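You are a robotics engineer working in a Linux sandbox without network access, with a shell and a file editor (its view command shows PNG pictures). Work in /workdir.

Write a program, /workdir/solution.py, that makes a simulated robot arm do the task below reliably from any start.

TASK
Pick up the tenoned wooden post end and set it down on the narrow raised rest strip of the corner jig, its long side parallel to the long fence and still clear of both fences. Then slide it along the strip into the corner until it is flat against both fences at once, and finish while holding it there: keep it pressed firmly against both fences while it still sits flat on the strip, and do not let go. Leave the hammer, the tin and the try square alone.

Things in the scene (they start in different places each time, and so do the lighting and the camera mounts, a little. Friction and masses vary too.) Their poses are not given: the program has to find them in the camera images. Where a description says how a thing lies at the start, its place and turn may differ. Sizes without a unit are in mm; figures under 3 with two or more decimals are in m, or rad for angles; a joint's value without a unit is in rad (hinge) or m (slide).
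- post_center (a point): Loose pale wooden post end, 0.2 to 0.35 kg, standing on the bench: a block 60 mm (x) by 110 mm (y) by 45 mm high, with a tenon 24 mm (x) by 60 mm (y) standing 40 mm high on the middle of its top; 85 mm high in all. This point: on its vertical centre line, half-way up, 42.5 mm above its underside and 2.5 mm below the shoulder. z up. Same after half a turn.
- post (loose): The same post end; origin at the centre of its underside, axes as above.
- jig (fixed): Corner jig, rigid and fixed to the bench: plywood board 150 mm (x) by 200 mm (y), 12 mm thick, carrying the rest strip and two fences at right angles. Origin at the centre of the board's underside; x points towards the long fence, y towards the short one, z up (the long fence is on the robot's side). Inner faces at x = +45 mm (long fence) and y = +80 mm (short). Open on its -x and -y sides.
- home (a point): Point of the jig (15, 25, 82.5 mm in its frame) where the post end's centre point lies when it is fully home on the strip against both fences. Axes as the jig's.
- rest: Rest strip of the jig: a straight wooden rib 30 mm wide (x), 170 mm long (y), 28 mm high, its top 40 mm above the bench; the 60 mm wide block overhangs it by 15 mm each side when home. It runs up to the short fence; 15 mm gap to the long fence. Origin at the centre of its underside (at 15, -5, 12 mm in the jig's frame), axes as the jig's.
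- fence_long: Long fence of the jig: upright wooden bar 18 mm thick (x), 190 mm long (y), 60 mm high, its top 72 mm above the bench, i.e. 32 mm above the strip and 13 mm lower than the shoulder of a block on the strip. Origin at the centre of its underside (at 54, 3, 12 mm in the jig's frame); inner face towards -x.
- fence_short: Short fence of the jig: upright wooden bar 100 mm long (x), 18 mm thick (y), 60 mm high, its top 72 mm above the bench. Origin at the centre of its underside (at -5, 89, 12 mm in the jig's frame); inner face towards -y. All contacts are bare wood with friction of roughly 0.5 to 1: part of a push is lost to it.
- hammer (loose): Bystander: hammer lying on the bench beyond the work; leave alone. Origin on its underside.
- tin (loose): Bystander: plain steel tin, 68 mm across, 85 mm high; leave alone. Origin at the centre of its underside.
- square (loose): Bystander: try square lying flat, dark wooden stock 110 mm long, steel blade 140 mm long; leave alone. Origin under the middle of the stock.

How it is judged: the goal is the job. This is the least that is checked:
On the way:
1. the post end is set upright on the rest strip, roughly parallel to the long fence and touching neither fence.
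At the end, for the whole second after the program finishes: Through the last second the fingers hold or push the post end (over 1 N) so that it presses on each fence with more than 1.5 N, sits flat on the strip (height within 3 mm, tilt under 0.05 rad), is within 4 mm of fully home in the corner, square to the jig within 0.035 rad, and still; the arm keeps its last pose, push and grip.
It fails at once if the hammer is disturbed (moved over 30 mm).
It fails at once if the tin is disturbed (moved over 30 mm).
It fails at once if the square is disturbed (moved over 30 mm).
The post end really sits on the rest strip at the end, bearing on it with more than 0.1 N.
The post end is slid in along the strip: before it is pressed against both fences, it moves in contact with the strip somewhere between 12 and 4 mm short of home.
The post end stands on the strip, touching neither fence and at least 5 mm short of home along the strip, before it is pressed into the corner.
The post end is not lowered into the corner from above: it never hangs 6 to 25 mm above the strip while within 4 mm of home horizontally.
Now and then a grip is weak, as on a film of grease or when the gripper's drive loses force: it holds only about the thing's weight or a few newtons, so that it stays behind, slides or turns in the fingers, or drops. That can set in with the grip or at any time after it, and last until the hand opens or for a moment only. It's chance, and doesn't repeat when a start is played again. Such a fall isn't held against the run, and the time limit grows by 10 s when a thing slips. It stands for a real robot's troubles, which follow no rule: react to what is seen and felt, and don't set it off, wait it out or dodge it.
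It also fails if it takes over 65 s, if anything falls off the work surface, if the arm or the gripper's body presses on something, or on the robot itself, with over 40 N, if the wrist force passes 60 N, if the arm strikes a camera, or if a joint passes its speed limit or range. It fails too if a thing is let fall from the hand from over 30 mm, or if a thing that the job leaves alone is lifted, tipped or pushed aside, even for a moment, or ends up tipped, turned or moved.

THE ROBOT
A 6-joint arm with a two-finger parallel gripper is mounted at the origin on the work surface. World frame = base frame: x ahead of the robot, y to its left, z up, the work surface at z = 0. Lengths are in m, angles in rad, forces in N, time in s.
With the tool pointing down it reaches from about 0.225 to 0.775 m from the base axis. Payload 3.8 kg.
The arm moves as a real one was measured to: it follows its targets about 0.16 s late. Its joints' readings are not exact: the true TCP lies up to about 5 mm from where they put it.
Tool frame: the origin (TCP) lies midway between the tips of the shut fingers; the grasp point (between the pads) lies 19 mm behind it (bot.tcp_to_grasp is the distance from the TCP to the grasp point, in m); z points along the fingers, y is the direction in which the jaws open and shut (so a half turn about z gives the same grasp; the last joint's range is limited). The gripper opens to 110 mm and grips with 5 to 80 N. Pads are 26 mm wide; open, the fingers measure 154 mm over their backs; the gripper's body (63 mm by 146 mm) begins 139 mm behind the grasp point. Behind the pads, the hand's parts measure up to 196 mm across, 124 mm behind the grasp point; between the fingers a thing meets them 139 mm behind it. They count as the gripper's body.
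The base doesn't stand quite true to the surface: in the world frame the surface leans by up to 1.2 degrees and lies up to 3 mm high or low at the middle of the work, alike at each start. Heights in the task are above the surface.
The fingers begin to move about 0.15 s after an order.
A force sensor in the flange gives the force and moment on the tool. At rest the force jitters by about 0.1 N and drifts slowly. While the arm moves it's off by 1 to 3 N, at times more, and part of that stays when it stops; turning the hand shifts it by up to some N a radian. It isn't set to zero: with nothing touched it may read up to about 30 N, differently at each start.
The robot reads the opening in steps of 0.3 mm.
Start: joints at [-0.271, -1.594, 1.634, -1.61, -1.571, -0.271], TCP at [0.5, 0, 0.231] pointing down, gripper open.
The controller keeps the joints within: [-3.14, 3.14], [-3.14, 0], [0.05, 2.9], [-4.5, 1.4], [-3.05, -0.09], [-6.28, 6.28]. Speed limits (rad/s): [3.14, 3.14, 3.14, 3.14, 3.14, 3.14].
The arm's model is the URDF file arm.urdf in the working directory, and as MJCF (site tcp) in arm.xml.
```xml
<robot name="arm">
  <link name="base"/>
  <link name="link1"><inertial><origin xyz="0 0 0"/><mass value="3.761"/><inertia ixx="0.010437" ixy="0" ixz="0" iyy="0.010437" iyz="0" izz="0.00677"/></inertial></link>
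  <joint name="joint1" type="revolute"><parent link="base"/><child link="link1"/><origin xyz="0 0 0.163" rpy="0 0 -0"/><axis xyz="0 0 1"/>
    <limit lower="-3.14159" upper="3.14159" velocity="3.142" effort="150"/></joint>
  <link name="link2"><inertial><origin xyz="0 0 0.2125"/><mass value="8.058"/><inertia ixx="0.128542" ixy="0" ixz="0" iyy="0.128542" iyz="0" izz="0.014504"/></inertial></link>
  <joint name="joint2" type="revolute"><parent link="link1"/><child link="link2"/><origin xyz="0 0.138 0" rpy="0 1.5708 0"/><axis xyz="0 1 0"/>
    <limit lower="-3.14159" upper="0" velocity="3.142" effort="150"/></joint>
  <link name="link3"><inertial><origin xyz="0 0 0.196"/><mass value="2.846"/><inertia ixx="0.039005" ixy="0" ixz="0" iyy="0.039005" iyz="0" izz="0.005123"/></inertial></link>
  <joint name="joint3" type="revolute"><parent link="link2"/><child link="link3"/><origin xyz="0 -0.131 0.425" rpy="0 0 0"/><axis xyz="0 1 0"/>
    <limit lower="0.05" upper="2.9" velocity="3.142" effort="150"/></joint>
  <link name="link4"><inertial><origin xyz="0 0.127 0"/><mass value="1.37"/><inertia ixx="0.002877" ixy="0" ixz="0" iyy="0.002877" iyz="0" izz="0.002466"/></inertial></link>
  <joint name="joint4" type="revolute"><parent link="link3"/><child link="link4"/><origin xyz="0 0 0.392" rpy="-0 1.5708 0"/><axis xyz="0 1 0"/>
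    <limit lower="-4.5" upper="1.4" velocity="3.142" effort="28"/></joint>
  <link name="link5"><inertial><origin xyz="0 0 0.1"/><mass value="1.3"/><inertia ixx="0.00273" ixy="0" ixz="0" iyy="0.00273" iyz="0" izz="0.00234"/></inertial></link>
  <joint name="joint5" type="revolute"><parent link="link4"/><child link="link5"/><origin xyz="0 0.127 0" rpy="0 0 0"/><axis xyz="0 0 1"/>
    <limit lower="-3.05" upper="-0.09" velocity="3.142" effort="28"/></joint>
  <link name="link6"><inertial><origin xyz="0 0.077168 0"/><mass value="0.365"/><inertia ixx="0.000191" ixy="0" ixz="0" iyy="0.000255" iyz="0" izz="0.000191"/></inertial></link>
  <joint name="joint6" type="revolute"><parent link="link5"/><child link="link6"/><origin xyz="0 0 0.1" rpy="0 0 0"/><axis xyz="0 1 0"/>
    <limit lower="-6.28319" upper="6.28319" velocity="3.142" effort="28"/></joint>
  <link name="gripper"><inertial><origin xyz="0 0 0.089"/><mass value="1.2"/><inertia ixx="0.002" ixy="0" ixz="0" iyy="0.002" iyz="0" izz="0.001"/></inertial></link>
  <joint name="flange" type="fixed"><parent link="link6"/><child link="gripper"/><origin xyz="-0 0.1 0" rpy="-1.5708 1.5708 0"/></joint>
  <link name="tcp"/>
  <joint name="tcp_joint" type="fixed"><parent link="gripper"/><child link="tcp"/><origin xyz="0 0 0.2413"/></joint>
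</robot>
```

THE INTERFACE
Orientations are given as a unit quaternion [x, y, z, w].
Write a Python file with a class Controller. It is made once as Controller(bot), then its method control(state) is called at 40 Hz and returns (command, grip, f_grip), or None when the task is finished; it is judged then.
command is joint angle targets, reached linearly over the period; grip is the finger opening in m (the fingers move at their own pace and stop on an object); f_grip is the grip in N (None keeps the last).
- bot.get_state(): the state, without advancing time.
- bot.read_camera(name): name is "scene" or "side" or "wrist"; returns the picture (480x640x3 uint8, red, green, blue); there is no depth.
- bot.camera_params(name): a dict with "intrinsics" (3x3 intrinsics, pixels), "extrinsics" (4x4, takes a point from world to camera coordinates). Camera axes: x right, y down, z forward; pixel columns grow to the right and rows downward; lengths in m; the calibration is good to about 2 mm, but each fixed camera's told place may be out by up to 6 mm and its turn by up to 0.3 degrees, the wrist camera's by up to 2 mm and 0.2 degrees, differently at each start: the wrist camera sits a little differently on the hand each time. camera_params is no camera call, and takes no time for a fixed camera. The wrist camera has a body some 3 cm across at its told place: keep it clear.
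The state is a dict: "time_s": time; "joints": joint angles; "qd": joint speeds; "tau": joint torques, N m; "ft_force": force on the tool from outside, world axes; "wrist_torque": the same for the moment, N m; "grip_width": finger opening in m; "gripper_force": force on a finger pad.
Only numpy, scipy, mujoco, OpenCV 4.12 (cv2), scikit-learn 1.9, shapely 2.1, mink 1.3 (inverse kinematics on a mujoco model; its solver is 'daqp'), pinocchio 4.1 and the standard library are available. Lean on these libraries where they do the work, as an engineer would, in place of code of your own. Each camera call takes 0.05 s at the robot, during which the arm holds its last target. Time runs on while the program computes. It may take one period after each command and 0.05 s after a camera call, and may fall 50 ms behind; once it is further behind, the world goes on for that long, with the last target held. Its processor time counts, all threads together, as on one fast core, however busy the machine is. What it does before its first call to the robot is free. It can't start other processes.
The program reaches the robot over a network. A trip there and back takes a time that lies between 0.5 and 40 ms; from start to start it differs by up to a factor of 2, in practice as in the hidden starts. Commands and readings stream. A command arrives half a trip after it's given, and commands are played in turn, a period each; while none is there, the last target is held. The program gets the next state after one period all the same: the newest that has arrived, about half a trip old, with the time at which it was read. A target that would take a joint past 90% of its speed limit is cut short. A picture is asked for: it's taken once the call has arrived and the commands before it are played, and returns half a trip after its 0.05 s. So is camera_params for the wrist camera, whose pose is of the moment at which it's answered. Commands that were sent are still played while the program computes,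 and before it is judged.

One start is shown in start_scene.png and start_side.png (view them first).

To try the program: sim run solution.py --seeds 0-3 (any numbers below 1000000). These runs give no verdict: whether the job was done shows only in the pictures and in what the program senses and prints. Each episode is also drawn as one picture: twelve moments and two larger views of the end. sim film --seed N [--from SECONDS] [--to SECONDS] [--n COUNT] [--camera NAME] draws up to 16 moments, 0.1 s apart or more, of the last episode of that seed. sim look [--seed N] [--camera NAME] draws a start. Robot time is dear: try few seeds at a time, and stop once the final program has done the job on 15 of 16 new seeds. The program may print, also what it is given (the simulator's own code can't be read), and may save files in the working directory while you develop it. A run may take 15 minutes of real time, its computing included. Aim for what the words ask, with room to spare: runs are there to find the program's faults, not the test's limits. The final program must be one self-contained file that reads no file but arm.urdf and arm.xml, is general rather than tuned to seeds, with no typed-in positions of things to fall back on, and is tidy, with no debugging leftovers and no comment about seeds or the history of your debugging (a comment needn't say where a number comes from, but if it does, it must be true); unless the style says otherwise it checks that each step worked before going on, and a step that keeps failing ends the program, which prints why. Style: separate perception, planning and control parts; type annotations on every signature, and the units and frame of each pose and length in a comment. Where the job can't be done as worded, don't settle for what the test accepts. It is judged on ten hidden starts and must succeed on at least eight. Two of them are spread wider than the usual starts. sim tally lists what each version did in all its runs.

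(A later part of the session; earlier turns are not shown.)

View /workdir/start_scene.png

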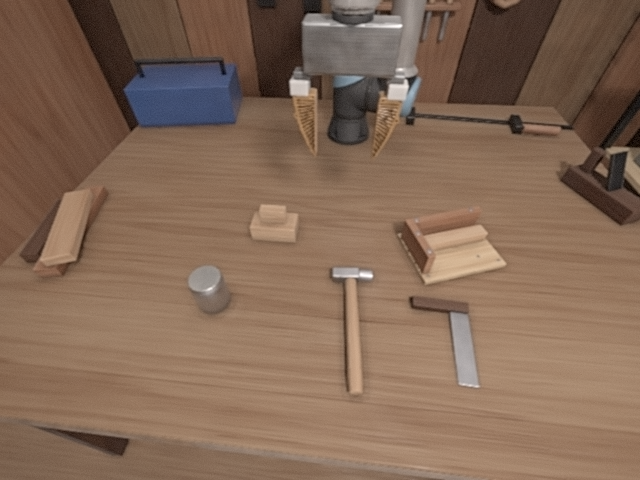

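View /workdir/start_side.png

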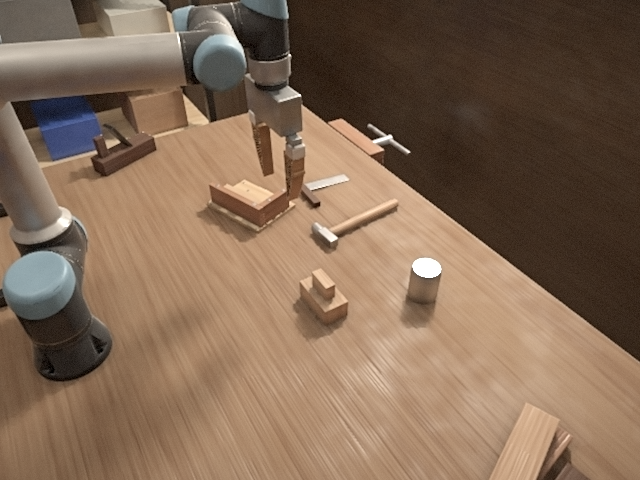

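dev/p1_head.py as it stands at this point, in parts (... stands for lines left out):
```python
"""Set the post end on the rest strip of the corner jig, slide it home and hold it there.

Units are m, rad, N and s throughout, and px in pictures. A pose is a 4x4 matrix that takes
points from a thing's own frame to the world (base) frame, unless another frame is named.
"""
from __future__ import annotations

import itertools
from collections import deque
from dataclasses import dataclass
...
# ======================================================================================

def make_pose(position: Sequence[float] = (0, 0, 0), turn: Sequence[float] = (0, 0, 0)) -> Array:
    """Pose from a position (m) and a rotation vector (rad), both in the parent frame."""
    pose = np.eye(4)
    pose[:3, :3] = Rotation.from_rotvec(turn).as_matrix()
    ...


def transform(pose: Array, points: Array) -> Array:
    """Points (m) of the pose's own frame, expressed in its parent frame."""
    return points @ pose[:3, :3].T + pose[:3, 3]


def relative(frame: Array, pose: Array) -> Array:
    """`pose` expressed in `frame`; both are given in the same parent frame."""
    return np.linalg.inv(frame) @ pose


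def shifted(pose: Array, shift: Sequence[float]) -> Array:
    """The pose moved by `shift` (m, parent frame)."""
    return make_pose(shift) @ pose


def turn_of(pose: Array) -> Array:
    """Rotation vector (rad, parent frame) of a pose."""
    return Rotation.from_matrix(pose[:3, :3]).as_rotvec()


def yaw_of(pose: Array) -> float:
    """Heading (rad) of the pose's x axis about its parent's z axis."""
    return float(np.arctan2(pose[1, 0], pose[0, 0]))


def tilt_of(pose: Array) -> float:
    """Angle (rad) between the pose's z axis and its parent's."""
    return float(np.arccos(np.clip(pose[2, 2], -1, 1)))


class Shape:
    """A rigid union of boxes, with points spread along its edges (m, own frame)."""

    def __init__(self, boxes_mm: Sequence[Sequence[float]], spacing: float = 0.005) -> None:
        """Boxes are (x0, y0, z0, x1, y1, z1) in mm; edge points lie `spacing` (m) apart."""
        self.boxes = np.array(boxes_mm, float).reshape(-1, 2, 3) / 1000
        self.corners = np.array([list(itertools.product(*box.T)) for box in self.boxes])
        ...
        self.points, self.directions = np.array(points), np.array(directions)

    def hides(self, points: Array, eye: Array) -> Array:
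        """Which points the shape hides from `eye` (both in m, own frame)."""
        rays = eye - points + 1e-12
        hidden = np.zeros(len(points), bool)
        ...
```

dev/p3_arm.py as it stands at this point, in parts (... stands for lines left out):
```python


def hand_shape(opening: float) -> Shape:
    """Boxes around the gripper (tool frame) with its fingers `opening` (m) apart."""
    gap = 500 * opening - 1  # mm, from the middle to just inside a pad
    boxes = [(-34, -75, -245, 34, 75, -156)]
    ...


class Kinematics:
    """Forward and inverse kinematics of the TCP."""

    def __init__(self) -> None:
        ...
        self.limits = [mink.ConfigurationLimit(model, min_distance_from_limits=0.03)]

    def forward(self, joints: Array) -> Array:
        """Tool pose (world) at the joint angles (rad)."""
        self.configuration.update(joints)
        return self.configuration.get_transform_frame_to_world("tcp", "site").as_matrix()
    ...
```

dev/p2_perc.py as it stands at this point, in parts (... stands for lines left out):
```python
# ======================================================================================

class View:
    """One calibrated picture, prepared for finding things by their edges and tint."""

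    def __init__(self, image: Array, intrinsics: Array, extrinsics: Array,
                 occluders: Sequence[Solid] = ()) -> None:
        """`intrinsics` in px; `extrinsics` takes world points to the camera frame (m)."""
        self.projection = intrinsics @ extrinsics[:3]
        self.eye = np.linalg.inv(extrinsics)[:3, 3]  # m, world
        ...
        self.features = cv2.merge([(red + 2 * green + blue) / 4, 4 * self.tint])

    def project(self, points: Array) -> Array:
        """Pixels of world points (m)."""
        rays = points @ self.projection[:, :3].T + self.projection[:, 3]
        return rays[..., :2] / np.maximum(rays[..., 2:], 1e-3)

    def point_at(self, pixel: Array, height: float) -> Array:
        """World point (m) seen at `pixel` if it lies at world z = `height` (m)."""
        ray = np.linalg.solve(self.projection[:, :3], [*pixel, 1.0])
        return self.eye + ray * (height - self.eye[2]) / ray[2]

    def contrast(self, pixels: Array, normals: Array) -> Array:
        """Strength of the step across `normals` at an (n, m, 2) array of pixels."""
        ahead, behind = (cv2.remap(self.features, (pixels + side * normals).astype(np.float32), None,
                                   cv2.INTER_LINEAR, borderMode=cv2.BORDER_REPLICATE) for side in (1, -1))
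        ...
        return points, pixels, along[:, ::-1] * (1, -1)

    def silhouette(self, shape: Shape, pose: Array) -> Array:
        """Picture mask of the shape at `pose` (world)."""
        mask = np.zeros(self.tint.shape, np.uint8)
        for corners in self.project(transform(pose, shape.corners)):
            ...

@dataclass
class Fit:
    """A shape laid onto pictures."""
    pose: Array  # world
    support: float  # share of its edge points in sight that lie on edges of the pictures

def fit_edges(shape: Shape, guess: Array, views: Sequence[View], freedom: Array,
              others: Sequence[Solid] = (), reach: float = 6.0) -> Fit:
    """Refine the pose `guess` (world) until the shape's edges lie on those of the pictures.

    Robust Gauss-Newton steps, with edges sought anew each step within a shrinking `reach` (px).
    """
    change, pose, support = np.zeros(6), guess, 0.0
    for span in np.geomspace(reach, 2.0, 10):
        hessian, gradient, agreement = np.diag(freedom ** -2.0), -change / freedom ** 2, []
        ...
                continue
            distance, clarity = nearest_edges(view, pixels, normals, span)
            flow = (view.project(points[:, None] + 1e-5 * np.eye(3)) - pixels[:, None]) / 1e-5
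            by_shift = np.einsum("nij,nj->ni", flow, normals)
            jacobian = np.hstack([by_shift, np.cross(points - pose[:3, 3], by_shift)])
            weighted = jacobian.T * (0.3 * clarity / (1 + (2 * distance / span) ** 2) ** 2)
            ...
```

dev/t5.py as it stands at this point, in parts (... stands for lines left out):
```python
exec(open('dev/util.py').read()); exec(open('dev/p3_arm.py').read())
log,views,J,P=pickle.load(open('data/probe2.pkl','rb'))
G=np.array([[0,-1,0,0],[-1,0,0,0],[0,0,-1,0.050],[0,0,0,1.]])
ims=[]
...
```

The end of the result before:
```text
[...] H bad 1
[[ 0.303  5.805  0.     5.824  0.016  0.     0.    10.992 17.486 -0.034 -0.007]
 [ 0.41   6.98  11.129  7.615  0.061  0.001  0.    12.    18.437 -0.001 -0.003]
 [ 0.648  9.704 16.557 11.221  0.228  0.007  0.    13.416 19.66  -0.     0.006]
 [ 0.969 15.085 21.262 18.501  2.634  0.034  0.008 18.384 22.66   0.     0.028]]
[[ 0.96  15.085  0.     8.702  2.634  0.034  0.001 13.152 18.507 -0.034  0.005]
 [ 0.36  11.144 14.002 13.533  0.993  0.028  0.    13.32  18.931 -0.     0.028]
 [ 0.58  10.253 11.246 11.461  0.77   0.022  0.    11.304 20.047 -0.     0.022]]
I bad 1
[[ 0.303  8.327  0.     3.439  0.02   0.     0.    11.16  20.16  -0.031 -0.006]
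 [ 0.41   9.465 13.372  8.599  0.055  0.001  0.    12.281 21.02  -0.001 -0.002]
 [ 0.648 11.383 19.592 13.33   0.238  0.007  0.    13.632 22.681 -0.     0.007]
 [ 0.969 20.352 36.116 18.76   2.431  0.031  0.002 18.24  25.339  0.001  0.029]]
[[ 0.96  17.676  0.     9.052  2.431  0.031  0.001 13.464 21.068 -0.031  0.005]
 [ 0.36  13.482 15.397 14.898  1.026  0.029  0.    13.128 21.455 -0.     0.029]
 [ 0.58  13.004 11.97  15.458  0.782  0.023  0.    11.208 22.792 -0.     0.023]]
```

```bash
cd /workdir; cat > solution.py <<'E'
"""Set the post end on the rest strip of the corner jig, slide it home and hold it there.

The fixed cameras find the jig and the post, the wrist camera measures them, and the last
millimetres are felt with the force sensor. A post that slips is put down and gripped again.

Units are m, rad, N and s throughout, and px in pictures. A pose is a 4x4 matrix that takes
points from a thing's own frame to its parent frame; "world" is the robot's base frame.
"""
from __future__ import annotations

import itertools
from collections import deque
from typing import Any, Callable, Generator, Iterator, NamedTuple, Optional, Sequence

import cv2
import mink
import mujoco
import numpy as np
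from scipy import ndimage
from scipy.spatial.transform import Rotation

Array = np.ndarray
Command = tuple[Array, float, float]  # joint targets (rad), finger opening (m), grip (N)
Steps = Generator[Command, None, Any]  # a piece of behaviour: one command per period
PERIOD = 0.025  # s


class StepFailed(Exception):
    """A step did not work; the message says how."""


# ======================================================================================
# Geometry
# ======================================================================================

def make_pose(position: Sequence[float] = (0, 0, 0), turn: Sequence[float] = (0, 0, 0)) -> Array:
    """Pose from a position (m) and a rotation vector (rad), both in the parent frame."""
    pose = np.eye(4)
    pose[:3, :3] = Rotation.from_rotvec(turn).as_matrix()
    pose[:3, 3] = position
    return pose


def transform(pose: Array, points: Array) -> Array:
    """Points (m) of the pose's own frame, expressed in its parent frame."""
    return points @ pose[:3, :3].T + pose[:3, 3]


def relative(frame: Array, pose: Array) -> Array:
    """`pose` expressed in `frame`; both are given in the same parent frame."""
    return np.linalg.inv(frame) @ pose


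def shifted(pose: Array, shift: Sequence[float]) -> Array:
    """The pose moved by `shift` (m, parent frame)."""
    moved = pose.copy()
    moved[:3, 3] += shift
    return moved


def turn_of(pose: Array) -> Array:
    """Rotation vector (rad, parent frame) of a pose."""
    return Rotation.from_matrix(pose[:3, :3]).as_rotvec()


def yaw_of(pose: Array) -> float:
    """Heading (rad) of the pose's x axis about its parent's z axis."""
    return float(np.arctan2(pose[1, 0], pose[0, 0]))


def tilt_of(pose: Array) -> float:
    """Angle (rad) between the pose's z axis and its parent's."""
    return float(np.arccos(np.clip(pose[2, 2], -1, 1)))


def separation(a: Array, b: Array) -> tuple[float, float]:
    """Distance (m) and angle (rad) between two poses of the same parent frame."""
    between = relative(a, b)
    return float(np.linalg.norm(between[:3, 3])), float(np.linalg.norm(turn_of(between)))


class Shape:
    """A rigid union of boxes, with points spread along its edges (m, own frame)."""

    def __init__(self, boxes_mm: Sequence[Sequence[float]], spacing: float) -> None:
        """Boxes are (x0, y0, z0, x1, y1, z1) in mm; edge points lie `spacing` (m) apart."""
        self.boxes = np.array(boxes_mm, float).reshape(-1, 2, 3) / 1000
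        self.corners = np.array([list(itertools.product(*box.T)) for box in self.boxes])
        points, directions = [], []
        for corners in self.corners:
            for start, end in itertools.combinations(corners, 2):
                if np.count_nonzero(start != end) == 1:
                    length = np.linalg.norm(end - start)
                    count = max(1, round(length / spacing) - 1)
                    points.extend(np.linspace(start, end, count + 2)[1:-1])
                    directions.extend([(end - start) / length] * count)
        self.points, self.directions = np.array(points), np.array(directions)

    def hides(self, points: Array, eye: Array) -> Array:
        """Which points the shape hides from `eye` (both in m, own frame)."""
        rays = (eye - points).T + 1e-12
        low = (self.boxes[:, 0, :, None] + 1e-4 - points.T) / rays
        high = (self.boxes[:, 1, :, None] - 1e-4 - points.T) / rays
        enter, leave = np.minimum(low, high).max(axis=1), np.maximum(low, high).min(axis=1)
        return np.any(np.maximum(enter, 0) < np.minimum(leave, 1), axis=0)

    def contains(self, points: Array) -> Array:
        """Which points (m, own frame) lie inside the shape."""
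        return ((points > self.boxes[:, :1]) & (points < self.boxes[:, 1:])).all(axis=2).any(axis=0)


def hand_shape(opening: float, spacing: float = 1.0) -> Shape:
    """Boxes around the gripper (tool frame) with its fingers `opening` (m) apart."""
    gap = 500 * opening - 1  # mm, from the middle to just inside a pad
    boxes = [(-34, -75, -245, 34, 75, -156)]
    for half_width, thickness, back, front in [(15, 14, -30, 1), (15, 23, -60, -30), (15, 32, -90, -60),
                                               (15, 42, -125, -90), (19, 46, -156, -125)]:
        boxes.append((-half_width, gap, back, half_width, gap + thickness, front))
        boxes.append((-half_width, -gap - thickness, back, half_width, -gap, front))
    return Shape(boxes, spacing)


Solid = tuple[Shape, Array]  # a shape and its pose in the world

POST = Shape([(-30, -55, 0, 30, 55, 45),  # block
              (-12, -30, 45, 12, 30, 85)], spacing=0.004)  # tenon
JIG = Shape([(-75, -100, 0, 75, 100, 12),  # board
             (0, -90, 12, 30, 80, 40),  # rest strip
             (45, -92, 12, 63, 98, 72),  # long fence
             (-55, 80, 12, 45, 98, 72)], spacing=0.006)  # short fence
HOME = make_pose((0.015, 0.025, 0.040))  # m, jig frame: the post's pose when fully home
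POST_MIDDLE = np.array([0, 0, 0.03])  # m, post frame
TENON_SIZE = np.array([0.024, 0.060, 0.040])  # m, post axes
HALF_TURN = make_pose(turn=(0, 0, np.pi))  # about its own z: changes neither the post nor a grasp
REACH = (0.2, 0.8)  # m from the base axis: where things are sought


# ======================================================================================
# Perception
# ======================================================================================

EDGE_CONTRAST = 0.06  # step in log brightness from which an edge counts as clear
GOOD_SUPPORT = 0.5  # share of a shape's edges that must be seen for a fit to be believed
# How far a fit may stray from its first guess: x, y, z (m), then turns about them (rad).
ON_BENCH = np.array([0.05, 0.05, 0.003, 0.01, 0.01, 0.5])  # world axes
CAMERA_ERROR = np.array([0.006, 0.006, 0.003, 0.005, 0.005, 0.02])  # world axes
FREE = np.array([0.02, 0.02, 0.02, 0.2, 0.2, 0.2])  # world axes
BETWEEN_JAWS = np.array([0.01, 0.0003, 0.01, 0.01, 0.1, 0.003])  # tool axes


class View:
    """One calibrated picture, prepared for finding things by their edges and tint."""

    def __init__(self, image: Array, intrinsics: Array, extrinsics: Array, occluders: Sequence[Solid]) -> None:
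        """`intrinsics` in px; `extrinsics` takes world points to the camera frame (m)."""
        self.projection = intrinsics @ extrinsics[:3]
        self.eye = np.linalg.inv(extrinsics)[:3, 3]  # m, world
        self.occluders = list(occluders)
        red, green, blue = cv2.split(cv2.log(cv2.GaussianBlur(image.astype(np.float32), (0, 0), 0.7) + 8))
        # Yellowish against reddish: tells one wood from another and ignores shadows.
        self.tint = cv2.GaussianBlur(green - (red + blue) / 2, (0, 0), 1.0)
        self.features = cv2.merge([(red + 2 * green + blue) / 4, 4 * self.tint])

    def project(self, points: Array) -> Array:
        """Pixels of world points (m)."""
        rays = points @ self.projection[:, :3].T + self.projection[:, 3]
        return rays[..., :2] / np.maximum(rays[..., 2:], 1e-3)

    def point_at(self, pixel: Sequence[float], height: float) -> Array:
        """World point (m) seen at `pixel` if it lies at world z = `height` (m)."""
        ray = np.linalg.solve(self.projection[:, :3], [*pixel, 1.0])
        return self.eye + ray * (height - self.eye[2]) / ray[2]

    def contrast(self, pixels: Array, normals: Array) -> Array:
        """Strength of the step across `normals` at an (n, m, 2) array of pixels."""
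        ahead, behind = (cv2.remap(self.features, (pixels + side * normals).astype(np.float32), None,
                                   cv2.INTER_LINEAR, borderMode=cv2.BORDER_REPLICATE) for side in (1, -1))
        step = ahead - behind
        return np.sqrt(step[..., 0] ** 2 + step[..., 1] ** 2)

    def visible_edges(self, shape: Shape, pose: Array, others: Sequence[Solid]) -> tuple[Array, Array, Array]:
        """Edge points in sight of the shape at `pose` (world): world points (m), pixels, picture normals."""
        points = transform(pose, shape.points)
        pixels = self.project(points)
        seen = np.all((pixels > 4) & (pixels < np.array(self.tint.shape[::-1]) - 5), axis=1)
        for blocker, blocker_pose in [(shape, pose), *others, *self.occluders]:
            to_blocker = np.linalg.inv(blocker_pose)
            seen[seen] = ~blocker.hides(transform(to_blocker, points[seen]), transform(to_blocker, self.eye))
        points, pixels = points[seen], pixels[seen]
        along = self.project(points + 1e-3 * shape.directions[seen] @ pose[:3, :3].T) - pixels
        along /= np.linalg.norm(along, axis=1, keepdims=True) + 1e-9
        return points, pixels, along[:, ::-1] * (1, -1)

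    def silhouette(self, shape: Shape, pose: Array) -> Array:
        """Picture mask of the shape at `pose` (world)."""
        mask = np.zeros(self.tint.shape, np.uint8)
        for corners in self.project(transform(pose, shape.corners)):
            cv2.fillConvexPoly(mask, cv2.convexHull(corners.round().astype(np.int32)), 1)
        return mask


class Fit(NamedTuple):
    """A shape laid onto pictures."""
    pose: Array  # world
    support: float  # share of its edge points in sight that lie on edges of the pictures


def nearest_edges(view: View, pixels: Array, normals: Array, reach: float) -> tuple[Array, Array]:
    """Distance (px) along each normal to the likeliest edge within `reach` (px), and its clarity."""
    offsets = np.arange(-reach - 0.5, reach + 0.75, 0.5)
    strength = view.contrast(pixels[:, None] + offsets[:, None] * normals[:, None], normals[:, None])
    before, here, after = strength[:, :-2], strength[:, 1:-1], strength[:, 2:]
    peaks = (here >= before) & (here > after)
    clarity = peaks * here ** 2 / (here ** 2 + EDGE_CONTRAST ** 2)
    best = np.argmax(clarity * np.exp(-(offsets[1:-1] / reach) ** 2), axis=1)
    at = np.arange(len(pixels)), best
    curvature = np.minimum(before[at] - 2 * here[at] + after[at], -1e-6)
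    vertex = np.clip(0.25 * (before[at] - after[at]) / curvature, -0.25, 0.25)
    return offsets[best + 1] + vertex, clarity[at]


def fit_edges(shape: Shape, guess: Array, views: Sequence[View], freedom: Array, others: Sequence[Solid],
              reach: float = 5.0, pivot: Optional[Array] = None) -> Fit:
    """Refine the pose `guess` (world) until the shape's edges lie on those of the pictures.

    Robust Gauss-Newton steps, with edges sought anew each step within a shrinking `reach` (px).
    `freedom` is given in the frame `pivot` (world), by default the world's axes at the guess.
    """
    pivot = make_pose(guess[:3, 3]) if pivot is None else pivot
    axes = pivot[:3, :3]
    change, pose, support = np.zeros(6), guess, 0.0
    for span in np.geomspace(reach, 2.0, 10):
        hessian, gradient, agreement = np.diag(freedom ** -2.0), -change / freedom ** 2, []
        for view in views:
            points, pixels, normals = view.visible_edges(shape, pose, others)
            if len(points) < 20:
                continue
            distance, clarity = nearest_edges(view, pixels, normals, span)
            flow = (view.project(points[:, None] + 1e-5 * axes.T) - pixels[:, None]) / 1e-5
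            by_shift = np.einsum("nij,nj->ni", flow, normals)
            levers = (points - pivot[:3, 3]) @ axes - change[:3]
            jacobian = np.hstack([by_shift, np.cross(levers, by_shift)])
            weighted = jacobian.T * (0.3 * clarity / (1 + (2 * distance / span) ** 2) ** 2)
            hessian += weighted @ jacobian
            gradient += weighted @ distance
            agreement.extend(clarity * (np.abs(distance) < 1.2))
        change += np.linalg.solve(hessian, gradient)
        pose = pivot @ make_pose(change[:3], change[3:]) @ relative(pivot, guess)
        support = float(np.mean(agreement)) if agreement else 0.0
    return Fit(pose, support)


def best_fit(fits: Sequence[Fit]) -> Fit:
    """The best supported of several fits; one without support if there are none."""
    return max(fits, key=lambda fit: fit.support, default=Fit(np.eye(4), 0.0))


def scan(shape: Shape, guesses: Sequence[Array], view: View, shifts: Array,
         others: Sequence[Solid]) -> list[Array]:
    """Move each guess (world) by that one of `shifts` (m, world) with which its edges match
    the picture best; returns the poses so found, best first."""
    found = []
    for guess in guesses:
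        points, pixels, normals = view.visible_edges(shape, guess, others)
        if len(pixels) < 20:
            continue
        centre = points.mean(axis=0)
        moves = view.project(centre + shifts) - view.project(centre)
        strength = view.contrast(pixels[::2] + moves[:, None], normals[::2])
        scores = np.mean(strength / (strength + 2 * EDGE_CONTRAST), axis=1)
        found.append((scores.max(), shifted(guess, shifts[scores.argmax()])))
    return [pose for _, pose in sorted(found, key=lambda item: -item[0])]


def level_grid(radius: float, step: float) -> Array:
    """Horizontal shifts (m, world) up to `radius` (m) each way, `step` (m) apart."""
    ticks = np.arange(-radius, radius + step / 2, step)
    return np.array(list(itertools.product(ticks, ticks, [0.0])))


def blanked(picture: Array, view: View, solids: Sequence[Solid]) -> Array:
    """The picture with the given solids and the view's occluders set to zero."""
    masks = [view.silhouette(shape, pose) for shape, pose in [*solids, *view.occluders]]
    return picture * (cv2.dilate(np.max(masks, axis=0), np.ones((7, 7), np.uint8)) == 0)


def unlike_bench(view: View) -> Array:
    """How much each pixel's tint differs from the bench around it."""
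    small = cv2.resize(view.tint, None, fx=1 / 8, fy=1 / 8, interpolation=cv2.INTER_AREA)
    return np.abs(view.tint - cv2.resize(ndimage.median_filter(small, 21), view.tint.shape[::-1]))


def unlike_before(view: View, before: View) -> Array:
    """How surely (0 to 1) each pixel has changed since an earlier picture of the same camera."""
    change = view.features - before.features
    change = cv2.GaussianBlur(change - np.median(change[::4, ::4], axis=(0, 1)), (0, 0), 1.0)
    power = np.sum(change ** 2, axis=2)
    return power / (power + EDGE_CONTRAST ** 2)


def strongest_spots(view: View, cue: Array, count: int) -> list[Array]:
    """The `count` strongest spots of the cue picture that lie within reach (m, world)."""
    blurred = cv2.GaussianBlur(cue, (0, 0), 9)
    rows, columns = np.nonzero((blurred == ndimage.maximum_filter(blurred, 31)) & (blurred > 0))
    spots = [view.point_at((columns[i], rows[i]), 0.035) for i in np.argsort(-blurred[rows, columns])]
    return [spot for spot in spots if spot[0] > 0.1 and REACH[0] < np.hypot(*spot[:2]) < REACH[1]][:count]


def outline_match(mask: Array, cue: Array) -> float:
    """Correlation of a silhouette with the cue picture, in and around the silhouette."""
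    around = cv2.dilate(mask, np.ones((21, 21), np.uint8)) > 0
    return float(np.corrcoef(mask[around], cue[around])[0, 1]) if cue[around].any() else 0.0


def ranked(shape: Shape, guesses: Sequence[Array], freedom: Array, view: View, cue: Array, witness: View,
           others: Sequence[Solid]) -> list[Array]:
    """Refine the guesses (world) in `view` and return the distinct results, likeliest first,
    going by their edges, by the view's cue picture and by a second camera, `witness`."""
    found = []
    for guess in guesses:
        fit = fit_edges(shape, guess, [view], freedom, others, reach=4.0)
        second = fit_edges(shape, fit.pose, [witness], CAMERA_ERROR, others, reach=8.0)
        outline = outline_match(view.silhouette(shape, fit.pose), cue)
        found.append((fit.support + outline + second.support / 2, fit.pose))
    distinct: list[Array] = []
    for _, pose in sorted(found, key=lambda item: -item[0]):
        if all(separation(pose, other)[0] > 0.02 for other in distinct):
            distinct.append(pose)
    return distinct


def find_standing(shape: Shape, yaws: Array, view: View, witness: View, others: Sequence[Solid],
                  spot_count: int) -> list[Array]:
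    """Poses (world) in which the shape may stand on the bench, headed near one of `yaws` (rad)."""
    cue = blanked(unlike_bench(view), view, others)
    shifts = level_grid(0.02 + 0.2 * np.ptp(shape.corners[..., 1]), 0.004)
    guesses = []
    for spot in strongest_spots(view, cue, spot_count):
        guesses += scan(shape, [make_pose((*spot[:2], 0), (0, 0, yaw)) for yaw in yaws], view, shifts, others)[:2]
    return ranked(shape, guesses, ON_BENCH, view, cue, witness, others)


def resting_poses(jig: Array, spot: Array, count: int) -> list[Array]:
    """Ways (poses, world) in which the post can lie near `spot` (m, world), on the bench or on
    the jig at `jig` (world), found by letting a model of it fall."""
    def geoms(shape: Shape) -> str:
        return "".join('<geom type="box" pos="%f %f %f" size="%f %f %f"/>' % (*(low + high) / 2, *(high - low) / 2)
                       for low, high in shape.boxes)

    model = mujoco.MjModel.from_xml_string(
        f'<mujoco><option timestep="0.005"/><worldbody><geom type="plane" size="2 2 1"/>{geoms(JIG)}'
        f'<body><freejoint/>{geoms(POST)}</body></worldbody></mujoco>')
    data, random, poses = mujoco.MjData(model), np.random.default_rng(0), []
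    x, y, _ = transform(np.linalg.inv(jig), spot)
    for _ in range(count):
        turn = Rotation.from_euler("ZXZ", random.uniform(0, (2 * np.pi, 2.4, np.pi)))
        middle = random.normal((x, y, 0.13), (0.015, 0.015, 0))  # m, jig frame
        mujoco.mj_resetData(model, data)
        data.qpos = [*(middle - turn.apply(POST_MIDDLE)), *turn.as_quat(scalar_first=True)]
        mujoco.mj_step(model, data, nstep=110)
        poses.append(jig @ make_pose(data.qpos[:3], Rotation.from_quat(data.qpos[3:], scalar_first=True).as_rotvec()))
    return poses


def find_fallen(view: View, before: View, witness: View, jig: Array, stood: Array, lost: Array) -> list[Array]:
    """Poses (world) in which the post may lie, likeliest first. It had the pose `stood` in the
    picture `before` and was last known at `lost`; the jig is at `jig` (all world)."""
    others = [(JIG, jig)]
    cue = blanked(unlike_before(view, before), view, [])
    vacated = cv2.dilate(view.silhouette(POST, stood), np.ones((21, 21), np.uint8)) > 0
    cue[vacated] = np.minimum(unlike_bench(view)[vacated] / 0.03, 1)
    spots = [spot for spot in strongest_spots(view, cue, 6) if np.linalg.norm(spot[:2] - lost[:2, 3]) < 0.25]
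    guesses = []
    for spot in spots[:2]:
        lying = []
        for pose in resting_poses(jig, spot, 200):
            middle = transform(pose, POST_MIDDLE)
            lying.append(shifted(pose, view.point_at(view.project(spot), middle[2]) - middle))
        guesses += scan(POST, lying, view, level_grid(0.036, 0.004), others)[:12]
    return ranked(POST, guesses, np.array([0.02, 0.02, 0.003, 0.05, 0.05, 0.2]), view, cue, witness, others)


def measure(shape: Shape, guesses: Sequence[Array], views: Sequence[View], others: Sequence[Solid]) -> Fit:
    """The shape's exact pose from close views, given rough poses (world) that it may have."""
    starts = [start for view in views for start in scan(shape, guesses, view, level_grid(0.021, 0.0015), others)]
    return best_fit([fit_edges(shape, start, views, FREE, others, reach=6.0) for start in [*guesses, *starts]])


def measure_in_hand(view: View, tool: Array, expected: Array, others: Sequence[Solid]) -> Fit:
    """The post between the jaws of the tool at `tool` (world); it may have slid or swung in the
    plane of the pads from the pose `expected` (world)."""
    pivot = tool @ make_pose((0, 0, -0.019))
    guesses = [pivot @ make_pose((0, 0, slide), (0, swing, 0)) @ relative(pivot, expected)
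               for slide in np.arange(-0.006, 0.031, 0.003) for swing in (-0.2, -0.1, 0, 0.1, 0.2)]
    shifts = np.arange(-0.015, 0.0151, 0.00075)[:, None] * tool[:3, 0]
    starts = [expected, *scan(POST, guesses, view, shifts, others)[:4]]
    return best_fit([fit_edges(POST, start, [view], BETWEEN_JAWS, others, 3.0, pivot) for start in starts])


# ======================================================================================
# Planning
# ======================================================================================

# Tool in the post frame (m): jaws across the tenon, tips 5 mm over the shoulder, camera towards +y.
GRASP = np.array([[0, -1, 0, 0], [-1, 0, 0, 0], [0, 0, -1, 0.050], [0, 0, 0, 1]], float)
JAW_CLEARANCE = 0.022  # m by which the fingers open wider than the tenon
CARRY_HEIGHT = 0.100  # m above the bench of the carried post's lowest point: clears tin and fences
TRAVEL_HEIGHT = 0.150  # m, world z of the empty hand's TCP: clears a post standing on the strip
SET_DOWN = np.array([-0.005, -0.030, 0.0])  # m from home, jig axes: where the post is set down
NEAR_CORNER = np.array([-0.002, -0.002, 0.0])  # m from home, jig axes: the fences are felt for from here


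class Kinematics:
    """Forward and inverse kinematics of the TCP."""

    def __init__(self) -> None:
        model = mujoco.MjModel.from_xml_path("arm.xml")
        self.configuration = mink.Configuration(model)
        self.task = mink.FrameTask("tcp", "site", position_cost=1.0, orientation_cost=0.5)
        self.limits = [mink.ConfigurationLimit(model, min_distance_from_limits=0.03)]

    def forward(self, joints: Array) -> Array:
        """Tool pose (world) at the joint angles (rad)."""
        self.configuration.update(joints)
        return self.configuration.get_transform_frame_to_world("tcp", "site").as_matrix()

    def inverse(self, tool: Array, near: Array) -> Optional[Array]:
        """Joint angles (rad) close to `near` (rad) that give the tool pose (world), if there are any."""
        self.configuration.update(near)
        self.task.set_target(mink.SE3.from_matrix(tool))
        for _ in range(20):
            if np.linalg.norm(self.task.compute_error(self.configuration)) < 1e-6:
                return self.configuration.q.copy()
            step = mink.solve_ik(self.configuration, [self.task], 1.0, "daqp", damping=1e-5, limits=self.limits)
            self.configuration.integrate_inplace(step, 1.0)
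        return None


def ease(share: float) -> float:
    """Minimum-jerk progress (0 to 1) after a share of the time."""
    share = min(max(share, 0.0), 1.0)
    return share ** 3 * (10 - 15 * share + 6 * share ** 2)


def trajectory(poses: Sequence[Array], speed: float) -> Iterator[Array]:
    """Tool poses (world), one per period, along straight legs through `poses` with rounded corners.
    `speed` (m/s) bounds the mean speed of a leg."""
    overlap, turn_rate = 0.2, 1.1  # s, rad/s
    legs, begin = [], 0.0
    for a, b in itertools.pairwise(poses):
        distance, angle = separation(a, b)
        if distance > 1e-5 or angle > 1e-4:
            duration = 0.4 + max(distance / speed, angle / turn_rate)
            legs.append((begin, duration, b[:3, 3] - a[:3, 3], turn_of(relative(a, b))))
            begin += duration - overlap
    for time in np.arange(PERIOD, begin + overlap + PERIOD, PERIOD):
        pose = poses[0]
        for start, duration, shift, turn in legs:
            progress = ease((time - start) / duration)
            pose = shifted(pose @ make_pose(turn=progress * turn), progress * shift)
        yield pose


def aligned(post: Array, jig: Array) -> Array:
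    """Of the post's two equivalent poses (world), the one headed more like the jig (world)."""
    return post if abs(yaw_of(relative(jig, post))) <= np.pi / 2 else post @ HALF_TURN


def raised(tool: Array, height: float) -> Array:
    """The tool pose (world), lifted to world z = `height` (m) if it is lower."""
    return shifted(tool, (0, 0, max(0.0, height - tool[2, 3])))


def viewpoints(centre: Array, yaw: float, height: float, tool: Array) -> list[Array]:
    """Two tool poses (world) at world z = `height` (m) for a stereo look at `centre` (m, world),
    headed for a grasp at `yaw` (rad): one to the side, near the present pose `tool`, then one above."""
    frame = make_pose((*centre[:2], height - GRASP[2, 3]), (0, 0, yaw))
    aside = [frame @ shifted(GRASP, (x, y, 0)) for x in (-0.08, 0.08) for y in (-0.08, 0.04)]
    aside.sort(key=lambda pose: (not 0.3 < np.hypot(*pose[:2, 3]) < 0.75, separation(pose, tool)[0]))
    return [aside[0], frame @ GRASP]


def carry_path(post: Array, goal: Array, jig: Array) -> list[Array]:
    """Post poses (world) from `post` up, across and down to `goal`; the jig (world) gives the bench."""
    def aloft(pose: Array) -> Array:
        lowest = transform(relative(jig, pose), POST.corners)[..., 2].min()
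        swing_room = 0.03 if tilt_of(post) > 0.3 else 0.0  # m
        return shifted(pose, jig[:3, 2] * max(0.0, CARRY_HEIGHT + swing_room - lowest))

    return [aloft(post), aloft(goal), goal]


def stands_on_strip(post: Array, jig: Array) -> bool:
    """Whether the post (world) stands squarely and safely on the strip of the jig (world)."""
    away = relative(jig @ HOME, post)
    x, y, z = away[:3, 3]
    return bool(-0.012 < x < 0.003 and -0.07 < y < 0.003 and abs(z) < 0.004
                and tilt_of(away) < 0.05 and abs(yaw_of(away)) < 0.06)


def grasp_width(grasp: Array) -> float:
    """The tenon's size (m) between the jaws of the tool at `grasp` (post frame)."""
    return float(TENON_SIZE[np.argmax(np.abs(grasp[:3, 1]))])


def hand_fits(tool: Array, opening: float, jig: Array) -> bool:
    """Whether the arm can hold the tool pose (world) with the fingers `opening` (m) apart,
    clear of the bench and of the jig (world)."""
    points = transform(relative(jig, tool), hand_shape(opening, spacing=0.004).points)
    wrist = transform(tool, np.array([0, 0, -0.34]))  # m, world
    return bool(tool[2, 2] < -0.5 and 0.27 < np.hypot(*wrist[:2]) < 0.82
                and points[:, 2].min() > 0.002 and not JIG.contains(points).any())


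def righting_plan(post: Array, place: Array, jig: Array) -> tuple[Array, Array]:
    """A slanted grasp (tool in the post frame) on the toppled post (world), and the upright pose
    (world) at `place` (world) into which that grasp can put it, with the hand kept as steep as can be."""
    tenon = make_pose((0, 0, 0.071))  # m, post frame: where the pads meet
    down = jig @ GRASP
    options = []
    for quarter, slant in itertools.product(range(4), np.radians(np.arange(-60, 61, 15))):
        grasp = (tenon @ make_pose(turn=(0, 0, quarter * np.pi / 2)) @ make_pose(turn=(slant, 0, 0))
                 @ shifted(GRASP, (0, 0, -0.069)))
        opening = grasp_width(grasp) + JAW_CLEARANCE
        if hand_fits(post @ grasp, opening, jig):
            for yaw in np.arange(0, 2 * np.pi, np.pi / 6):
                goal = place @ make_pose(turn=(0, 0, yaw))
                turning = separation(down, post @ grasp)[1] + separation(down, goal @ grasp)[1]
                options.append((max((post @ grasp)[2, 2], (goal @ grasp)[2, 2]) + 0.1 * turning, grasp, goal))
    for _, grasp, goal in sorted(options, key=lambda option: option[0]):
        if hand_fits(goal @ grasp, grasp_width(grasp) + JAW_CLEARANCE, jig):
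            return grasp, goal
    raise StepFailed("the post lies so that its tenon can't be gripped")


# ======================================================================================
# Control
# ======================================================================================

FULL_OPENING = 0.110  # m
LIGHT_GRIP, FIRM_GRIP = 10.0, 70.0  # N
PUSH_SIGNS = np.array([1, 1, -1])  # jig axes: towards the long fence, the short fence and the strip
PUSH_GAINS = np.array([3e-4, 3e-4, 1.5e-4])  # m/s per N of missing push
SLIDING_LOAD = 5.0  # N on the strip while sliding
FINAL_PUSH = np.array([13.0, 12.0, 13.0])  # N on the long fence, the short fence and the strip


class Arm:
    """Moves the tool, works the gripper and reads the robot's senses."""

    def __init__(self, bot: Any) -> None:
        self.bot = bot
        self.kinematics = Kinematics()
        self.states: deque[dict[str, Any]] = deque([bot.get_state()], maxlen=8)
        self.joints = np.array(self.state["joints"])  # rad, as last commanded
        self.target = self.tool  # world, as last commanded
        self.opening, self.grip = FULL_OPENING, LIGHT_GRIP  # m, N

    @property
    def state(self) -> dict[str, Any]:
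        """The newest readings."""
        return self.states[-1]

    @property
    def tool(self) -> Array:
        """The tool pose (world) by the joints' readings."""
        return self.kinematics.forward(np.array(self.state["joints"]))

    def mean(self, name: str, periods: int) -> Array:
        """A reading averaged over the last few periods."""
        return np.mean([state[name] for state in list(self.states)[-periods:]], axis=0)

    def look(self, camera: str) -> View:
        """Take a picture."""
        image, params = self.bot.read_camera(camera), self.bot.camera_params(camera)
        hand = hand_shape(self.state["grip_width"]), self.tool
        return View(image, np.array(params["intrinsics"]), np.array(params["extrinsics"]), [hand])

    def command(self, tool: Array) -> Command:
        """The command for a tool pose (world) next to the last one."""
        joints = self.kinematics.inverse(tool, self.joints)
        if joints is None or np.abs(joints - self.joints).max() > 0.1:
            raise StepFailed("the arm can't follow the path")
        self.joints, self.target = joints, tool
        return joints, self.opening, self.grip

    def hold(self, duration: float) -> Steps:
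        """Keep the target for `duration` (s)."""
        for _ in range(round(duration / PERIOD)):
            yield self.command(self.target)

    def move(self, poses: Sequence[Array], speed: float = 0.3, check: Optional[Callable[[], None]] = None) -> Steps:
        """Go through tool poses (world) in free space at `speed` (m/s) and come to rest."""
        at_rest = self.mean("ft_force", 4)
        for pose in trajectory([self.target, *poses], speed):
            if np.linalg.norm(self.mean("ft_force", 2) - at_rest) > 22:
                yield self.command(self.tool)
                raise StepFailed("the hand met something on its way")
            if check:
                check()
            yield self.command(pose)
        yield from self.hold(0.35)

    def open(self, opening: float) -> Steps:
        """Open the fingers to `opening` (m)."""
        self.opening = opening
        yield from self.hold(0.45)

    def close_on(self, width: float) -> Steps:
        """Grip a standing thing `width` (m) wide without tipping it: cage it loosely, give way to
        whichever finger touches it, and only then squeeze."""
        free = self.mean("wrist_torque", 6)
        self.grip = LIGHT_GRIP
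        for self.opening in np.linspace(width + 0.008, width + 0.001, 14):
            yield self.command(self.target)
        yield from self.hold(0.25)
        for _ in range(40):
            # The moment is a cleaner reading than the force; the pads lie 0.22 m from the sensor.
            side_force = -(self.mean("wrist_torque", 2) - free) @ self.target[:3, 0] / 0.22  # N, tool y
            if abs(side_force) < 0.3:
                break
            yield self.command(self.target @ make_pose((0, np.sign(side_force) * 0.003 * PERIOD, 0)))
        for self.opening in np.linspace(width, width - 0.004, 6):
            yield self.command(self.target)
        self.opening = 0.0
        for self.grip in np.linspace(LIGHT_GRIP, FIRM_GRIP, 8):
            yield self.command(self.target)
        yield from self.hold(0.3)


class Pusher:
    """Feels for the jig and pushes on it. A push is the force (N) that the hand puts towards the
    long fence, the short fence and the strip, counted from the moment the pusher is made."""

    def __init__(self, arm: Arm, jig: Array, check: Callable[[], None]) -> None:
        """`jig` is the jig's pose (world); `check` is called each period and may raise."""
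        self.arm, self.check = arm, check
        self.directions = jig[:3, :3] * PUSH_SIGNS  # world, one per column
        self.zero = arm.mean("ft_force", 6)  # N, world

    def push(self, periods: int = 2) -> Array:
        """The push (N), averaged over the last few periods."""
        return (self.zero - self.arm.mean("ft_force", periods)) @ self.directions

    def step(self, wanted: Sequence[float], advance: Sequence[float] = (0, 0, 0), twist: float = 0.0) -> Command:
        """One period towards the `wanted` push (N; nan leaves a direction alone), while moving by
        `advance` (m, push directions) and turning by `twist` (rad) about the tool's axis."""
        self.check()
        if np.linalg.norm(self.push()) > 40:
            raise StepFailed("the push grew too hard")
        velocity = np.clip(PUSH_GAINS * np.nan_to_num(wanted - self.push()), -0.004, 0.004)  # m/s
        shift = self.directions @ (velocity * PERIOD + advance)
        return self.arm.command(shifted(self.arm.target, shift) @ make_pose(turn=(0, 0, twist)))

    def touch_down(self, depth: float) -> Steps:
        """Sink by at most `depth` (m) until the post's weight is borne."""
        speed = 0.005  # m/s
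        for _ in range(round(depth / speed / PERIOD)):
            if self.push(1)[2] > 2.5:
                yield self.step([np.nan] * 3, (0, 0, -0.12 * speed))  # takes back most of the arm's lag
                return
            yield self.step([np.nan] * 3, (0, 0, speed * PERIOD))
        raise StepFailed("nothing was felt under the post")

    def slide(self, shift: Array) -> Steps:
        """Move by `shift` (m, jig x and y), bearing lightly on the strip."""
        periods = round((0.4 + np.linalg.norm(shift) / 0.02) / PERIOD)
        for share in np.diff([ease(i / periods) for i in range(periods + 1)]):
            yield self.step((np.nan, np.nan, SLIDING_LOAD), (*(share * shift), 0))

    def reach(self, wanted: Sequence[float], timeout: float = 5.0) -> Steps:
        """Give or advance until the push has settled at `wanted` (N), within `timeout` (s)."""
        settled = 0
        for _ in range(round(timeout / PERIOD)):
            settled = settled + 1 if np.nanmax(np.abs(wanted - self.push())) < 1.5 else 0
            if settled > 5:
                return
            yield self.step(wanted)
        raise StepFailed(f"the push stayed at {self.push().round(1)} N")

    def seat(self, wanted: Sequence[float]) -> Steps:
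        """Build up the `wanted` push (N) under a small, dying twist. That frees the friction, which
        could otherwise bear one contact's whole share and leave it without pressure."""
        share = np.linspace(0, 1, round(2.0 / PERIOD))
        twist = 0.02 * np.sin(np.pi * share) * (1 - share) * np.sin(6 * np.pi * share)  # rad
        for change in np.diff(twist):
            yield self.step(wanted, twist=change)
        yield from self.reach(wanted)


# ======================================================================================
# The job
# ======================================================================================

ATTEMPTS = 5


class Job:
    """The order of the steps, the checks between them and the way back from a failed one."""

    def __init__(self, arm: Arm) -> None:
        self.arm = arm
        self.rest = arm.tool  # world: the tool pose from which the fixed cameras have a free view
        self.first_view = arm.look("scene")
        self.jig = self.post = self.stood = np.eye(4)  # world; `stood` is where the post began
        self.grasp = GRASP  # tool in the post frame
        self.was_set_down = False  # on the strip and clear of the fences, and not lifted since

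    def run(self) -> Steps:
        """The whole job."""
        try:
            yield from self.find_things()
            for attempt in range(1, ATTEMPTS + 1):
                try:
                    yield from self.attempt()
                    print("Done: the post is home and held against both fences.")
                    return
                except StepFailed as failure:
                    if attempt == ATTEMPTS:
                        raise
                    print(f"Trying again at {self.arm.state['time_s']:.1f} s: {failure}.")
                yield from self.recover()
        except StepFailed as failure:
            print(f"Giving up: {failure}.")

    def attempt(self) -> Steps:
        """From the open hand over the measured post to the post held in the corner."""
        self.was_set_down = self.was_set_down and stands_on_strip(self.post, self.jig)
        if not hand_fits(self.post @ GRASP, grasp_width(GRASP) + JAW_CLEARANCE, self.jig):
            yield from self.stand_up()
        yield from self.reach_for(GRASP)
        if self.was_set_down:
            pusher = Pusher(self.arm, self.jig, self.check_pressing)
            yield from self.take_hold()
        else:
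            yield from self.take_hold()
            yield from self.lift()
            yield from self.carry_to_strip()
            pusher = Pusher(self.arm, self.jig, self.check_held)
            yield from pusher.touch_down(0.015)
            self.was_set_down = True
        yield from self.slide_home(pusher)
        self.check_home(pusher)

    # ---- finding things

    def find_things(self) -> Steps:
        """Find the jig and the post with the fixed cameras, then measure both from close by."""
        scene, side = self.first_view, self.arm.look("side")
        jigs = find_standing(JIG, np.pi + np.arange(-1.5, 1.51, 0.1), scene, side, [], spot_count=4)
        self.jig = yield from self.confirm("jig", JIG, jigs, [])
        others = [(JIG, self.jig)]
        posts = find_standing(POST, np.arange(0, np.pi, 0.15), scene, side, others, spot_count=10)
        self.post = self.stood = yield from self.confirm("post", POST, [aligned(p, self.jig) for p in posts], others)

    def confirm(self, name: str, shape: Shape, candidates: Sequence[Array], others: Sequence[Solid]) -> Steps:
        """Look closely at the candidate poses (world) in turn; returns the first that proves right."""
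        for _ in range(3):
            if not candidates:
                break
            first = candidates[0]
            near = [pose for pose in candidates if separation(pose, first)[0] < 0.1]
            candidates = [pose for pose in candidates if separation(pose, first)[0] >= 0.1]
            corners = transform(first, shape.corners).reshape(-1, 3)
            height = max(TRAVEL_HEIGHT, corners[:, 2].max() + 0.025)
            yaw = yaw_of(first if tilt_of(first) < 0.5 else self.jig)
            views = []
            for tool in viewpoints(corners.mean(axis=0), yaw, height, self.arm.target):
                yield from self.arm.move([raised(self.arm.target, height), tool])
                views.append(self.arm.look("wrist"))
            fit = measure(shape, near[:5], views, others)
            if fit.support > GOOD_SUPPORT:
                return fit.pose
        raise StepFailed(f"the {name} was not found")

    def held_post(self) -> Array:
        """The pose (world) of the post in the hand, as last measured."""
        return self.arm.tool @ np.linalg.inv(self.grasp)

    def measure_grasp(self) -> tuple[float, float]:
        """Measure the post in the hand; returns how far it has slid (m) and turned (rad) there."""
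        view, tool = self.arm.look("wrist"), self.arm.tool
        fit = measure_in_hand(view, tool, self.held_post(), [(JIG, self.jig)])
        if fit.support < 0.8 * GOOD_SUPPORT:
            return 0.0, 0.0
        before, self.grasp = self.grasp, relative(fit.pose, tool)
        return separation(before, self.grasp)

    # ---- checks

    def is_held(self) -> bool:
        """Whether the fingers are shut on something as wide as the tenon."""
        return self.arm.opening == 0 and abs(self.arm.state["grip_width"] - grasp_width(self.grasp)) < 0.007

    def check_held(self) -> None:
        """The post must be between the fingers."""
        if not self.is_held():
            raise StepFailed("the post is not in the fingers")
        self.post = self.held_post()

    def check_firm(self) -> None:
        """The post must be gripped with the force that was ordered."""
        self.check_held()
        if self.arm.mean("gripper_force", 2) < 0.6 * FIRM_GRIP:
            raise StepFailed("the grip went weak")

    def check_pressing(self) -> None:
        """The hand must not travel further than the jig lets the post go."""
        self.check_firm()
        if np.max(relative(self.jig @ HOME, self.post)[:3, 3] * PUSH_SIGNS) > 0.005:
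            raise StepFailed("the post gave way in the fingers")

    def check_home(self, pusher: Pusher) -> None:
        """The post must be seen flat and square in the corner, and felt to press there."""
        self.measure_grasp()
        distance, angle = separation(self.jig @ HOME, self.held_post())
        if distance > 0.003 or angle > 0.03:
            raise StepFailed(f"the post is {1000 * distance:.1f} mm and {angle:.3f} rad from home")
        self.arm.states.append(self.arm.bot.get_state())
        self.check_firm()
        if np.any(pusher.push(1) < 0.7 * FINAL_PUSH):
            raise StepFailed("the push faded")

    # ---- handling the post

    def move_post(self, poses: Sequence[Array], speed: float, check: Callable[[], None]) -> Steps:
        """Take the held post through poses (world) at `speed` (m/s)."""
        yield from self.arm.move([pose @ self.grasp for pose in poses], speed, check)

    def reach_for(self, grasp: Array) -> Steps:
        """Bring the open fingers around the tenon, the tool at `grasp` (post frame)."""
        self.grasp = grasp
        self.arm.opening = grasp_width(grasp) + JAW_CLEARANCE
        tool = self.post @ grasp
        beside = np.linalg.norm(relative(tool, self.arm.target)[:2, 3]) > 0.006
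        lead_in = tool @ make_pose((0, 0, -0.055))
        yield from self.arm.move([raised(lead_in, self.arm.target[2, 3]), lead_in, tool] if beside else [tool], 0.15)

    def take_hold(self) -> Steps:
        """Grip the tenon and see how it sits in the hand."""
        yield from self.arm.close_on(grasp_width(self.grasp))
        self.grasp = relative(self.post, self.arm.tool)
        self.check_firm()
        self.measure_grasp()

    def lift(self) -> Steps:
        """Raise the post a little and see that it comes along."""
        yield from self.move_post([shifted(self.held_post(), (0, 0, 0.012))], 0.1, self.check_firm)
        slid, turned = self.measure_grasp()
        if slid > 0.005 or turned > 0.08:
            raise StepFailed("the post slid in the fingers as it was lifted")

    def carry_to_strip(self) -> Steps:
        """Bring the post to just above the strip, allowing for any slip on the way."""
        def above(height: float) -> Array:
            """Post pose (world) `height` (m) above where it is set down."""
            return self.jig @ shifted(HOME, SET_DOWN + (0, 0, height))

        yield from self.move_post(carry_path(self.held_post(), above(0.035), self.jig), 0.3, self.check_held)
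        self.measure_grasp()
        yield from self.move_post([above(0.004)], 0.1, self.check_held)

    def slide_home(self, pusher: Pusher) -> Steps:
        """Slide along the strip to the short fence, across to the long one, and press into the corner."""
        pusher.check = self.check_pressing
        yield from pusher.reach((np.nan, np.nan, SLIDING_LOAD))
        self.measure_grasp()
        slid, turned = separation(GRASP, self.grasp)
        if slid > 0.008 or turned > 0.04:
            raise StepFailed("the post has shifted in the fingers")
        if not stands_on_strip(self.held_post(), self.jig):
            raise StepFailed("the post does not stand on the strip")
        away = relative(self.jig @ HOME, self.held_post())[:3, 3]
        yield from pusher.slide((NEAR_CORNER - away)[:2])
        yield from pusher.reach((np.nan, 11.0, SLIDING_LOAD))
        yield from pusher.reach((15.0, 5.0, SLIDING_LOAD))
        yield from pusher.seat(FINAL_PUSH)

    # ---- recovery

    def put_down(self) -> Steps:
        """Lower a hanging post onto what lies under it."""
        yield from self.arm.hold(0.2)
        yield from Pusher(self.arm, self.jig, self.check_held).touch_down(0.02)

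    def stand_up(self) -> Steps:
        """Put a toppled post upright where it stood at first."""
        grasp, goal = righting_plan(self.post, self.stood, self.jig)
        yield from self.reach_for(grasp)
        yield from self.take_hold()
        yield from self.move_post(carry_path(self.held_post(), shifted(goal, (0, 0, 0.004)), self.jig), 0.3, self.check_held)
        yield from self.put_down()
        yield from self.recover()

    def recover(self) -> Steps:
        """Let go of the post where it is borne, and find it again."""
        yield from self.arm.open(grasp_width(self.grasp) + JAW_CLEARANCE)
        raise StepFailed("todo")


class Controller:
    """The interface to the robot: plays the job one period at a time."""

    def __init__(self, bot: Any) -> None:
        cv2.setNumThreads(1)
        self.arm = Arm(bot)
        self.steps = Job(self.arm).run()

    def control(self, state: dict[str, Any]) -> Optional[Command]:
        """The next command, or None once the job has ended."""
        self.arm.states.append(state)
        return next(self.steps, None)
E
cat > dev/util.py <<'E'
import sys,pickle,glob,os,time
sys.path.insert(0,'/workdir'); sys.dont_write_bytecode=True
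from solution import *
cv2.setNumThreads(1)
np.set_printoptions(precision=4,suppress=True,linewidth=200)
def draw(im,view,items,crop=None,scale=3,half=70):
    big=cv2.resize(np.ascontiguousarray(im[...,::-1]),None,fx=scale,fy=scale,interpolation=cv2.INTER_CUBIC)
    for i,(sh,po) in enumerate(items):
        _,px,_=view.visible_edges(sh,po,[o for j,o in enumerate(items) if j!=i])
        for p in px: cv2.circle(big,tuple(int(round(v)) for v in (p+.5)*scale-.5),1,(0,255,0) if i==0 else (255,80,0),-1)
    if crop is None: return big
    c=view.project(crop)*scale
    return cv2.getRectSubPix(big,(int(2*half*scale),int(2*half*scale)),tuple(map(float,c)))
E
cat > dev/t5.py <<'E'
exec(open('dev/util.py').read())
log,views,J,P=pickle.load(open('data/probe2.pkl','rb'))
G=GRASP; ims=[]
for ph,n,a,T,w in views[9:]:
    if n!='wrist': continue
    v=View(*a,[(hand_shape(w),T)]); t=time.time()
    f=measure_in_hand(v,T,T@np.linalg.inv(G),[(JIG,J)]); t=time.time()-t; G=relative(f.pose,T)
    e=relative(T@np.linalg.inv(GRASP),f.pose); r=relative(J@HOME,f.pose)
    print(ph,round(f.support,2),'inhand',e[:3,3]*1e3,turn_of(e),round(t,3),r[:3,3]*1e3,turn_of(r))
E
python3 dev/t5.py
```

```text
down 0.74 inhand [ 0.0181 -0.1056 -0.1882] [-0.0009  0.0007  0.0001] 0.088 [-434.3389 -467.8507  -45.5775] [ 0.0006  0.0057 -0.3125]
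close 0.66 inhand [ -0.4207 -10.286  -30.1812] [-0.131   0.0046 -0.0003] 0.082 [-437.9618 -477.3579  -75.6629] [-0.1279  0.0297 -0.3122]
lift 0.66 inhand [ -0.6593 -10.8875 -33.575 ] [-0.1308  0.0066 -0.0004] 0.076 [-438.8776 -479.7699   20.6177] [-0.1275  0.031  -0.3123]
carry 0.62 inhand [ -1.2832  -9.0264 -26.2549] [-0.1279  0.0125  0.0008] 0.077 [ -8.22   -39.2678  33.4831] [-0.1286  0.0123  0.0008]
lower 0.55 inhand [ -1.4556  -9.8819 -28.0801] [-0.1442  0.0143  0.0009] 0.077 [ -8.3829 -40.1474 -22.3279] [-0.1449  0.0141  0.0009]
z 0.61 inhand [ -1.5089  -9.1187 -27.6124] [-0.1271  0.015   0.0011] 0.08 [ -8.558  -38.9608 -23.7485] [-0.1265  0.0151  0.0012]
y0 0.64 inhand [ -1.5682  -8.563  -27.3201] [-0.1236  0.0158  0.0008] 0.078 [ -8.819  -14.5646 -23.2551] [-0.1226  0.0163  0.001 ]
x 0.55 inhand [ -1.8663  -8.1489 -25.2166] [-0.1235  0.0183  0.0009] 0.071 [  1.5216 -13.9666 -21.0327] [-0.1219  0.0225  0.0022]
y 0.57 inhand [ -1.7567  -8.1438 -23.0013] [-0.1269  0.0173  0.0006] 0.07 [  1.6646  -8.667  -18.8534] [-0.1291  0.0209  0.0023]
```

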